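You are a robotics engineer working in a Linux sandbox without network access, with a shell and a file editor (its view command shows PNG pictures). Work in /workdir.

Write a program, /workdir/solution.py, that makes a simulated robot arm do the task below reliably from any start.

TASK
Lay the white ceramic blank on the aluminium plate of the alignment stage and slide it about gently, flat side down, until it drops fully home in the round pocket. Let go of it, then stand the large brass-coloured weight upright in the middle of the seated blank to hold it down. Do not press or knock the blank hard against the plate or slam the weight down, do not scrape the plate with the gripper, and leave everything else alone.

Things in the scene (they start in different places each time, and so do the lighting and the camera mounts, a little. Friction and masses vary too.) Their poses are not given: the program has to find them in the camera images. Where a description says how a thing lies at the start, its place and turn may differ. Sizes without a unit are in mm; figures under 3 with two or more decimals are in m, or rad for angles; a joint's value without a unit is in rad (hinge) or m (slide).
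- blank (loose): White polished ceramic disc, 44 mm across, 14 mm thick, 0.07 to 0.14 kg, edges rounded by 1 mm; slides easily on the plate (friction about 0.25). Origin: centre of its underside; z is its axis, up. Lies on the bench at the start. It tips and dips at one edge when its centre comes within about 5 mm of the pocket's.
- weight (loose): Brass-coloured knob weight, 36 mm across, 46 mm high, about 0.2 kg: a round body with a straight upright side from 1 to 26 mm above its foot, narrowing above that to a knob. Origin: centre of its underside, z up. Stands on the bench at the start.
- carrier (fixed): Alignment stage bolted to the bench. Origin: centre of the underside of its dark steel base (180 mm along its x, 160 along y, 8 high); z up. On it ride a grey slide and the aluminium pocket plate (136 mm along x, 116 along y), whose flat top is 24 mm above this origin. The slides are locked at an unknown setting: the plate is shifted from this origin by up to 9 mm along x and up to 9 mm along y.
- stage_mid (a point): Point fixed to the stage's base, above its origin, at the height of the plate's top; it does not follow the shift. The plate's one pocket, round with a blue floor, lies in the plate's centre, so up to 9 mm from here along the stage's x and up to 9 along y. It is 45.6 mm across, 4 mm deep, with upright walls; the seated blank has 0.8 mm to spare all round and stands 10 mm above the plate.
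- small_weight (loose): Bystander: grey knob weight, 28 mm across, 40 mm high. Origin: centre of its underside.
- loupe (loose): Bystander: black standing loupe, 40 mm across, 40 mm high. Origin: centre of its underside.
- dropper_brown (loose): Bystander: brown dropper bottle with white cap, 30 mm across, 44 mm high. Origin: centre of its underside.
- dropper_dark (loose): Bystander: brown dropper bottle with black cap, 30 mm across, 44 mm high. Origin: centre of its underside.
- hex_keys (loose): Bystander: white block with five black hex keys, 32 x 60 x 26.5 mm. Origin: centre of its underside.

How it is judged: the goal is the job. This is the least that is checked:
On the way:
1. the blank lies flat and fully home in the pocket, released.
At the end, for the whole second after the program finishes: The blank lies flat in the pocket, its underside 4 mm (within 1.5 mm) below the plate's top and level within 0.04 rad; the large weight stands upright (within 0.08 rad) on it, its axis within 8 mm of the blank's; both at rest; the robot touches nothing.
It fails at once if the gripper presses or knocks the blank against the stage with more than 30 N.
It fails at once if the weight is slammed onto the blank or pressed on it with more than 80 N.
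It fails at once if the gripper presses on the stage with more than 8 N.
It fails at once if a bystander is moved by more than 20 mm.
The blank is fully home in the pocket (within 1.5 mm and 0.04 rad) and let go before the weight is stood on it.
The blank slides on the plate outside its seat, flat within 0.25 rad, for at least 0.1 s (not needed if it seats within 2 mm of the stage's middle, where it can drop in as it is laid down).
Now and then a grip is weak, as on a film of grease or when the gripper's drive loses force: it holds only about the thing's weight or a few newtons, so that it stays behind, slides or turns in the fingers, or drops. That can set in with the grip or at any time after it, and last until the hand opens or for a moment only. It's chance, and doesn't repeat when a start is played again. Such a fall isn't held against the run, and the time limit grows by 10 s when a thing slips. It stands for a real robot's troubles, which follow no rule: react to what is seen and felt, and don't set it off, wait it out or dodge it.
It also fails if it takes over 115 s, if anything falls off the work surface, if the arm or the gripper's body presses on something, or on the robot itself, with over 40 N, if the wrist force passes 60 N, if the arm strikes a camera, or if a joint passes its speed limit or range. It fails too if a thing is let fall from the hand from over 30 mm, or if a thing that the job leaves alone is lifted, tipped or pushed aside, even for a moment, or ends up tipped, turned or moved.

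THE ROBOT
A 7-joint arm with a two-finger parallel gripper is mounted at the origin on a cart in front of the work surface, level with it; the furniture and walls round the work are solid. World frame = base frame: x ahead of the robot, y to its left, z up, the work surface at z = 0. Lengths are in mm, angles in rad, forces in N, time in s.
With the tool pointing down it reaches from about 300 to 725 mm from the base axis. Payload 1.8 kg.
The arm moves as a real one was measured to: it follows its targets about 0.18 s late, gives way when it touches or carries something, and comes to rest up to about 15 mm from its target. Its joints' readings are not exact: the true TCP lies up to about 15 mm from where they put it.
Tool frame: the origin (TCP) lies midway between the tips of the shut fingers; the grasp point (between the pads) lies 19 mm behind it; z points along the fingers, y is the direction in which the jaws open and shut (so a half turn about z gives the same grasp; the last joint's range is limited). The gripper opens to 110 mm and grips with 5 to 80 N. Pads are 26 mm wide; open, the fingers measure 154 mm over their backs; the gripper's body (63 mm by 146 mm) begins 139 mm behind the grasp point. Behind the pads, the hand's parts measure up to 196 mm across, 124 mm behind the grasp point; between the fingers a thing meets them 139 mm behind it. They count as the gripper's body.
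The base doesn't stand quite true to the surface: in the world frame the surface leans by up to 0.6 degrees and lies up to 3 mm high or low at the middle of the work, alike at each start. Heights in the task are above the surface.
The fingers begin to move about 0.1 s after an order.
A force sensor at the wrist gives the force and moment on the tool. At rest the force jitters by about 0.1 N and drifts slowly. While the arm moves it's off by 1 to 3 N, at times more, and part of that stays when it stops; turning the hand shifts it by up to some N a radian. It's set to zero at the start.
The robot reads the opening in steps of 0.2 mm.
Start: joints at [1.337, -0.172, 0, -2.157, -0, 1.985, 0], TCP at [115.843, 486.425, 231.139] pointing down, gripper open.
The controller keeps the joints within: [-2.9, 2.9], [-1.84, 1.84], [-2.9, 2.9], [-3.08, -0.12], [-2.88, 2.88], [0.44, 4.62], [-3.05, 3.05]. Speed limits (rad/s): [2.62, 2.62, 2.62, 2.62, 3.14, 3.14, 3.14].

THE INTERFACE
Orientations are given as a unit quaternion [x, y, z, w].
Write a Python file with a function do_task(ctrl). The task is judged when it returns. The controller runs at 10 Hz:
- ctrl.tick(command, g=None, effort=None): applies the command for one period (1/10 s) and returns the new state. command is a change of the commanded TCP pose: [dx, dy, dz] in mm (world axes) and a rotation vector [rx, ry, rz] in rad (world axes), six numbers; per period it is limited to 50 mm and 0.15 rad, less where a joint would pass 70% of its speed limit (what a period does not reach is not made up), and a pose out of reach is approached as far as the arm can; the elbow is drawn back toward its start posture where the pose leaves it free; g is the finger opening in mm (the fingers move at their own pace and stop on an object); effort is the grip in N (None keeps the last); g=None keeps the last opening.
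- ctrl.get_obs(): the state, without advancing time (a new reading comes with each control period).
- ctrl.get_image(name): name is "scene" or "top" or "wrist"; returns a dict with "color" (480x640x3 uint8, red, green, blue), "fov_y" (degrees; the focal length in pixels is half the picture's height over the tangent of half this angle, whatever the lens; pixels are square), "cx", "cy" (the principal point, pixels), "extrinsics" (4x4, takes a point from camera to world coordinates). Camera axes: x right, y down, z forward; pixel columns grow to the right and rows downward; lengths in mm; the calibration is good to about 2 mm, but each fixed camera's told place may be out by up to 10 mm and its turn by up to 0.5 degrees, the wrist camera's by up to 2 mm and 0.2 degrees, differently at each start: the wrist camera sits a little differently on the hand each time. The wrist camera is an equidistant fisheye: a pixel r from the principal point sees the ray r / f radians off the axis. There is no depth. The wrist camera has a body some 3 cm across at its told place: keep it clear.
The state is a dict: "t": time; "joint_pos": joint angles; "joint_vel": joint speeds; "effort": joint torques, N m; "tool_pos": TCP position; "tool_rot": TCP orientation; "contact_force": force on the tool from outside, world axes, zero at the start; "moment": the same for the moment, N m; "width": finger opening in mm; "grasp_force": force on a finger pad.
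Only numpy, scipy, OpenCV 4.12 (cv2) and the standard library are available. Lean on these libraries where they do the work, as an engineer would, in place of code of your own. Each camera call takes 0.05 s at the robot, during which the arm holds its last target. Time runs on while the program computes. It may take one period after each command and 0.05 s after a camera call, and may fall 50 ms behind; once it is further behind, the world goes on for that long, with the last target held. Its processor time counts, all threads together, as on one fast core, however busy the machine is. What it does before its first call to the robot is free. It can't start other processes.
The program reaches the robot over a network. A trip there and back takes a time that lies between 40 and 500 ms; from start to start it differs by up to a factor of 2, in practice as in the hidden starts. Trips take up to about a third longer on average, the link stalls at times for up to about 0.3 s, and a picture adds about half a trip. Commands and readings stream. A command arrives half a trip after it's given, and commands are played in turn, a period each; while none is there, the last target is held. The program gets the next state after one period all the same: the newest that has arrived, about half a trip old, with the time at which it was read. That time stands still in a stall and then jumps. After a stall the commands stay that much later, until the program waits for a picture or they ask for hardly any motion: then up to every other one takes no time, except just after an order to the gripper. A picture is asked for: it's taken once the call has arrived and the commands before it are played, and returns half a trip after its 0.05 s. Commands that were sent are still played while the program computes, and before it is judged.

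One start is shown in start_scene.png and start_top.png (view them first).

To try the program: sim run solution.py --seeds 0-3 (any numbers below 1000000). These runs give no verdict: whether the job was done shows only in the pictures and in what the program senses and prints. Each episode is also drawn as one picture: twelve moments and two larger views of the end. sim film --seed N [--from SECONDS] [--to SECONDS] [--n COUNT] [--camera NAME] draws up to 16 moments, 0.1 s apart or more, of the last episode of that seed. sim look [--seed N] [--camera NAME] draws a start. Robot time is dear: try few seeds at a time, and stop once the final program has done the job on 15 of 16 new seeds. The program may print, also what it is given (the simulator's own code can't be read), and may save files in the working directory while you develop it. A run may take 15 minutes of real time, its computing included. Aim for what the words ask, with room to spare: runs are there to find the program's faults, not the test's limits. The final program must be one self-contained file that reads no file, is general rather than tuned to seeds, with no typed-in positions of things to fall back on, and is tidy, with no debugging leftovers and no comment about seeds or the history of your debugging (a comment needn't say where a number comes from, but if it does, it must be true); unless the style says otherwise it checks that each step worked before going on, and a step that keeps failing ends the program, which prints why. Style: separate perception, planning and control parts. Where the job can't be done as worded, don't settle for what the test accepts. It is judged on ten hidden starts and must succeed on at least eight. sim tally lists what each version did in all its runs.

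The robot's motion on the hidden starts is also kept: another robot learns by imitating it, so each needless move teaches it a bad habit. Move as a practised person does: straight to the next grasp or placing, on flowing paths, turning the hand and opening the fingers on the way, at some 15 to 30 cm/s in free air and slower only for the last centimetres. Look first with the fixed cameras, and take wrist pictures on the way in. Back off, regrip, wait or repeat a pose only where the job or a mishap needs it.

View /workdir/start_scene.png

View /workdir/start_top.png

```bash
cd /workdir; ls -la; sim --help; sim run --help; sim look --help; sim film --help; nproc; python3 -V
```

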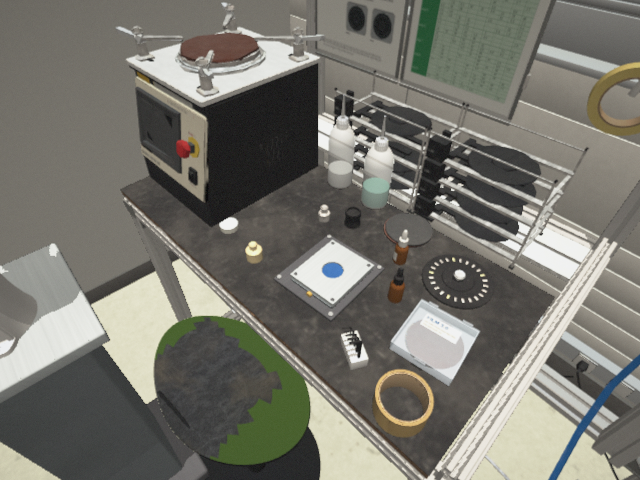

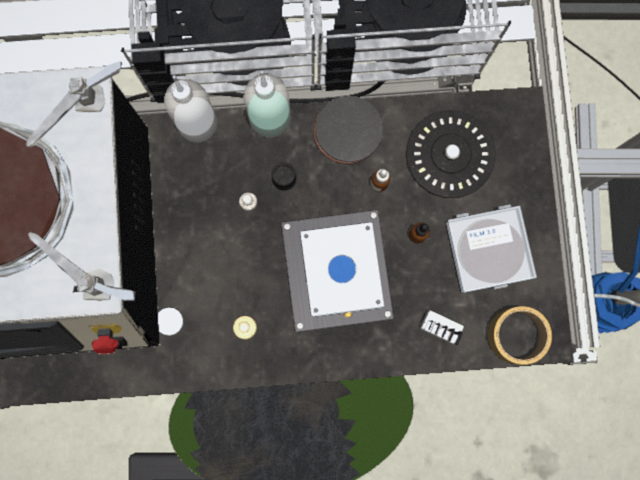

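```text
total 964
drwxr-xr-x  3 agent agent   4096 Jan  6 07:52 .
drwxr-xr-x 23 root  root    4096 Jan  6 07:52 ..
drwxr-xr-x  2 agent agent   4096 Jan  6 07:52 pics
-rw-r--r--  1 agent agent 511664 Jan  1  1970 start_scene.png
-rw-r--r--  1 agent agent 462468 Jan  1  1970 start_top.png
usage: sim [-h] {run,look,film,tally} ...

positional arguments:
  {run,look,film,tally}

options:
  -h, --help            show this help message and exit
usage: sim run [-h] [--seeds SEEDS] [--film] program

positional arguments:
  program

options:
  -h, --help     show this help message and exit
  --seeds SEEDS
  --film
usage: sim look [-h] [--seed SEED] [--camera CAMERA]

options:
  -h, --help       show this help message and exit
  --seed SEED
  --camera CAMERA
usage: sim film [-h] [--seed SEED] [--from START] [--to STOP] [--n N]
                [--camera CAMERA]

options:
  -h, --help       show this help message and exit
  --seed SEED
  --from START
  --to STOP
  --n N
  --camera CAMERA
4
Python 3.13.15
```

```bash
cd /workdir; for s in 0 1 2 3 4 5; do sim look --seed $s --camera top; done; sim look --seed 0 --camera wrist; sim look --seed 0; ls pics; sim tally; python3 -c "import cv2,scipy,numpy;print(cv2.__version__,scipy.__version__,numpy.__version__)"; python3 -c "import matplotlib"
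```

```text
picture: /workdir/pics/look_1.png
picture: /workdir/pics/look_2.png
picture: /workdir/pics/look_3.png
picture: /workdir/pics/look_4.png
picture: /workdir/pics/look_5.png
picture: /workdir/pics/look_6.png
picture: /workdir/pics/look_7.png
picture: /workdir/pics/look_8.png
look_1.png
look_2.png
look_3.png
look_4.png
look_5.png
look_6.png
look_7.png
look_8.png
no runs yet
4.12.0 1.16.1 2.3.5
Traceback (most recent call last):
  File "<string>", line 1, in <module>
    import matplotlib
ModuleNotFoundError: No module named 'matplotlib'
```

```bash
cd /workdir; python3 -c "
import cv2,numpy as np
a=[cv2.imread(f'pics/look_{i}.png') for i in range(1,9)]
print([x.shape for x in a])
cv2.imwrite('m.png',np.vstack([np.hstack(a[:3]),np.hstack(a[3:6])]))"
```

View /workdir/m.png

View /workdir/pics/look_7.png

View /workdir/pics/look_8.png

```text
[(480, 640, 3), (480, 640, 3), (480, 640, 3), (480, 640, 3), (480, 640, 3), (480, 640, 3), (480, 640, 3), (480, 640, 3)]
```

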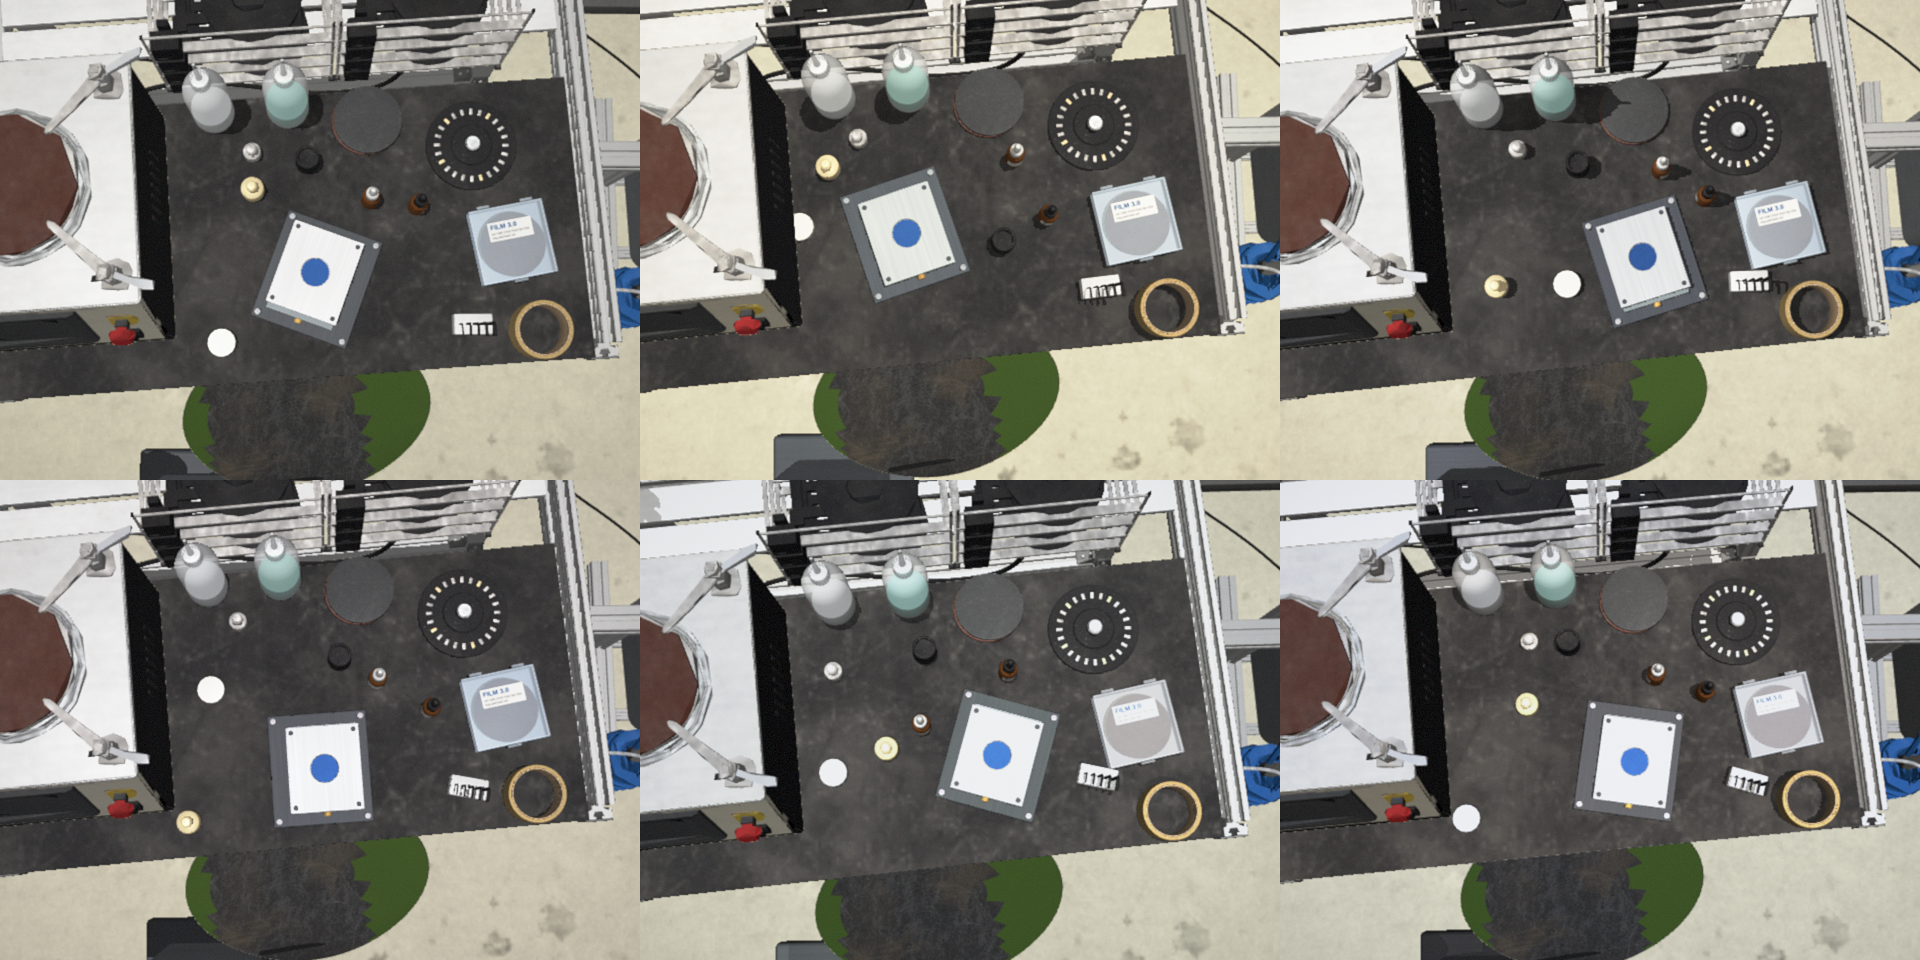

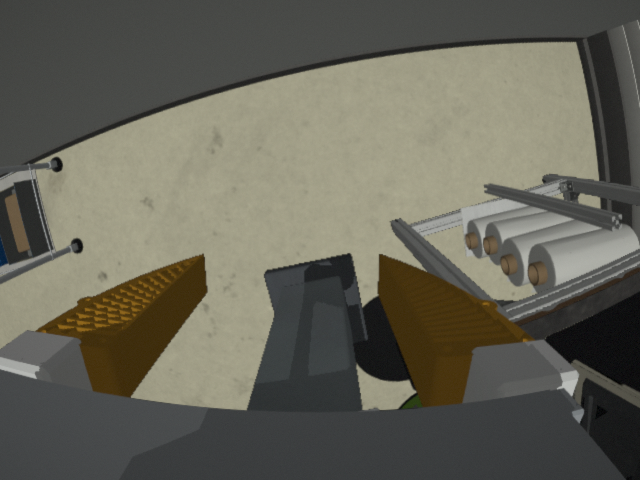

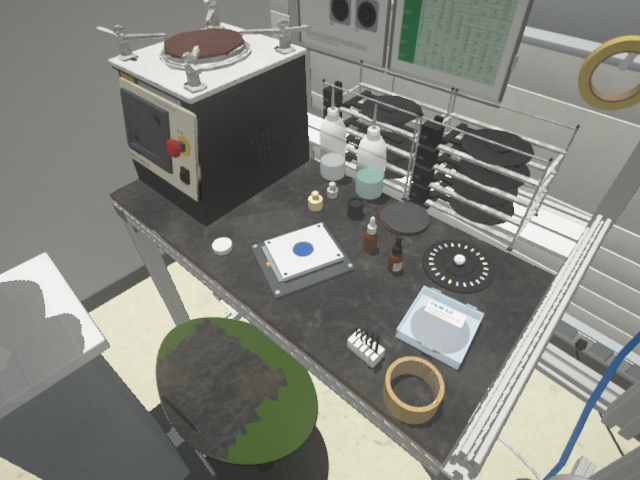

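```bash
cd /workdir; mkdir -p data; cat > probe0.py <<'E'
import numpy as np, pickle, time, os
def do_task(ctrl):
    d={'obs':ctrl.get_obs()}
    for n in ('top','scene','wrist'):
        d[n]=ctrl.get_image(n); print(n, ctrl.get_obs()['t'])
    k=len([f for f in os.listdir('data') if f.startswith('start')])
    pickle.dump(d,open(f'data/start{k:02d}.pkl','wb'))
    if k<2:
        np.set_printoptions(precision=3,suppress=True)
        print(d['obs'])
        for n in ('top','scene','wrist'): print({a:b for a,b in d[n].items() if a!='color'})
E
time sim run probe0.py --seeds 0-11; ls data; sim tally
```

```text
seed 0: ran (2.68 s)
  peaks (forces smoothed over 0.04 s; joint_speed as a share of its limit): {'wrist_N': 0.04, 'joint_speed': 0.0}
  printed:
    top 0.3167
    scene 0.775
    wrist 1.2
seed 1: ran (2.33 s)
  peaks (forces smoothed over 0.04 s; joint_speed as a share of its limit): {'wrist_N': 0.04, 'joint_speed': 0.0}
  printed:
    top 0.2417
    scene 0.525
    wrist 0.9333
seed 2: ran (2.23 s)
  peaks (forces smoothed over 0.04 s; joint_speed as a share of its limit): {'wrist_N': 0.04, 'joint_speed': 0.0}
  printed:
    top 0.2583
    scene 0.55
    wrist 0.8083
    {'t': 0.0, 'joint_pos': array([ 1.337, -0.173, -0.   , -2.156, -0.   ,  1.985,  0.   ]), 'joint_vel': array([ 0.002,  0.001,  0.001, -0.002,  0.001,  0.001,  0.   ]), 'effort': array([  0.047, -26.802,  -0.131,  24.929,   0.759,   2.641,   0.116]), 'tool_pos': array([115.977, 486.854, 232.056]), 'tool_rot': array([ 0.785,  0.62 ,  0.001, -0.001]), 'contact_force': array([0., 0., 0.]), 'moment': array([ 0.001,  0.003, -0.002]), 'grasp_force': 0.0, 'width': 110.55}
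    {'fov_y': 31.7338275824645, 'cx': 317.9339110784576, 'cy': 241.83623839379305, 'extrinsics': array([[  -0.03 ,   -0.992,    0.126,  415.621],
           [  -0.999,    0.031,    0.007, -292.755],
           [  -0.011,   -0.125,   -0.992, 1379.397],
           [   0.   ,    0.   ,    0.   ,    1.   ]])}
    {'fov_y': 62.32872148184845, 'cx': 320.7881959416829, 'cy': 244.16941417608007, 'extrinsics': array([[   0.72 ,   -0.492,    0.489,  160.99 ],
           [  -0.694,   -0.511,    0.508, -730.383],
           [   0.   ,   -0.705,   -0.709,  644.342],
           [   0.   ,    0.   ,    0.   ,    1.   ]])}
    {'fov_y': 65.70646984690485, 'cx': 319.0951124473834, 'cy': 235.92463095537636, 'extrinsics': array([[  0.973,  -0.225,  -0.051, 151.125],
           [ -0.23 ,  -0.949,  -0.215, 553.08 ],
           [  0.   ,   0.221,  -0.975, 453.288],
           [  0.   ,   0.   ,   0.   ,   1.   ]])}
seed 3: ran (2.32 s)
  peaks (forces smoothed over 0.04 s; joint_speed as a share of its limit): {'wrist_N': 0.04, 'joint_speed': 0.0}
  printed:
    top 0.2417
    scene 0.5417
    wrist 0.925
    {'t': 0.0, 'joint_pos': array([ 1.337, -0.173, -0.   , -2.156,  0.   ,  1.985,  0.   ]), 'joint_vel': array([ 0.   ,  0.002, -0.001, -0.001, -0.   , -0.002, -0.   ]), 'effort': array([  0.096, -26.782,  -0.106,  24.885,   0.758,   2.669,   0.177]), 'tool_pos': array([115.983, 486.834, 232.054]), 'tool_rot': array([ 0.785,  0.62 ,  0.001, -0.001]), 'contact_force': array([0., 0., 0.]), 'moment': array([-0.001, -0.002, -0.003]), 'grasp_force': 0.0, 'width': 110.55}
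    {'fov_y': 31.7338275824645, 'cx': 317.9339110784576, 'cy': 241.83623839379305, 'extrinsics': array([[  -0.012,   -0.994,    0.111,  430.427],
           [  -1.   ,    0.013,    0.004, -292.912],
           [  -0.005,   -0.111,   -0.994, 1373.523],
           [   0.   ,    0.   ,    0.   ,    1.   ]])}
    {'fov_y': 62.32872148184845, 'cx': 320.7881959416829, 'cy': 244.16941417608007, 'extrinsics': array([[   0.751,   -0.452,    0.481,  171.828],
           [  -0.66 ,   -0.539,    0.524, -717.819],
           [   0.022,   -0.711,   -0.703,  648.978],
           [   0.   ,    0.   ,    0.   ,    1.   ]])}
    {'fov_y': 65.70646984690485, 'cx': 319.0951124473834, 'cy': 235.92463095537636, 'extrinsics': array([[  0.973,  -0.225,  -0.051, 151.125],
           [ -0.23 ,  -0.949,  -0.215, 553.079],
           [  0.   ,   0.221,  -0.975, 453.289],
           [  0.   ,   0.   ,   0.   ,   1.   ]])}
seed 4: ran (2.33 s)
  peaks (forces smoothed over 0.04 s; joint_speed as a share of its limit): {'wrist_N': 0.04, 'joint_speed': 0.0}
  printed:
    top 0.2583
    scene 0.625
    wrist 0.9417
seed 5: ran (2.69 s)
  peaks (forces smoothed over 0.04 s; joint_speed as a share of its limit): {'wrist_N': 0.04, 'joint_speed': 0.0}
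  printed:
    top 0.4333
    scene 0.8667
    wrist 1.275
seed 6: ran (2.18 s)
  peaks (forces smoothed over 0.04 s; joint_speed as a share of its limit): {'wrist_N': 0.04, 'joint_speed': 0.0}
  printed:
    top 0.175
    scene 0.5167
    wrist 0.8083
seed 7: ran (2.35 s)
  peaks (forces smoothed over 0.04 s; joint_speed as a share of its limit): {'wrist_N': 0.04, 'joint_speed': 0.0}
  printed:
    top 0.2583
    scene 0.6083
    wrist 0.95
seed 8: ran (2.37 s)
  peaks (forces smoothed over 0.04 s; joint_speed as a share of its limit): {'wrist_N': 0.04, 'joint_speed': 0.0}
  printed:
    top 0.2667
    scene 0.6167
    wrist 0.975
seed 9: ran (2.62 s)
  peaks (forces smoothed over 0.04 s; joint_speed as a share of its limit): {'wrist_N': 0.04, 'joint_speed': 0.0}
  printed:
    top 0.35
    scene 0.7917
    wrist 1.1833
seed 10: ran (2.55 s)
  peaks (forces smoothed over 0.04 s; joint_speed as a share of its limit): {'wrist_N': 0.04, 'joint_speed': 0.0}
  printed:
    top 0.25
    scene 0.6333
    wrist 1.1167
seed 11: ran (2.23 s)
  peaks (forces smoothed over 0.04 s; joint_speed as a share of its limit): {'wrist_N': 0.04, 'joint_speed': 0.0}
  printed:
    top 0.2417
    scene 0.4833
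    wrist 0.8417
12 run
start00.pkl
start01.pkl
start02.pkl
start03.pkl
start04.pkl
start05.pkl
start06.pkl
start07.pkl
start08.pkl
start09.pkl
start10.pkl
start11.pkl
version 1, probe0.py: 12 runs, on seeds 0-11; peak wrist force 0 N, highest fall 0 mm, largest shift of a thing to be left alone 0 mm
The program as it stands hasn't run.

real	0m13.743s
user	0m0.026s
sys	0m0.004s
```

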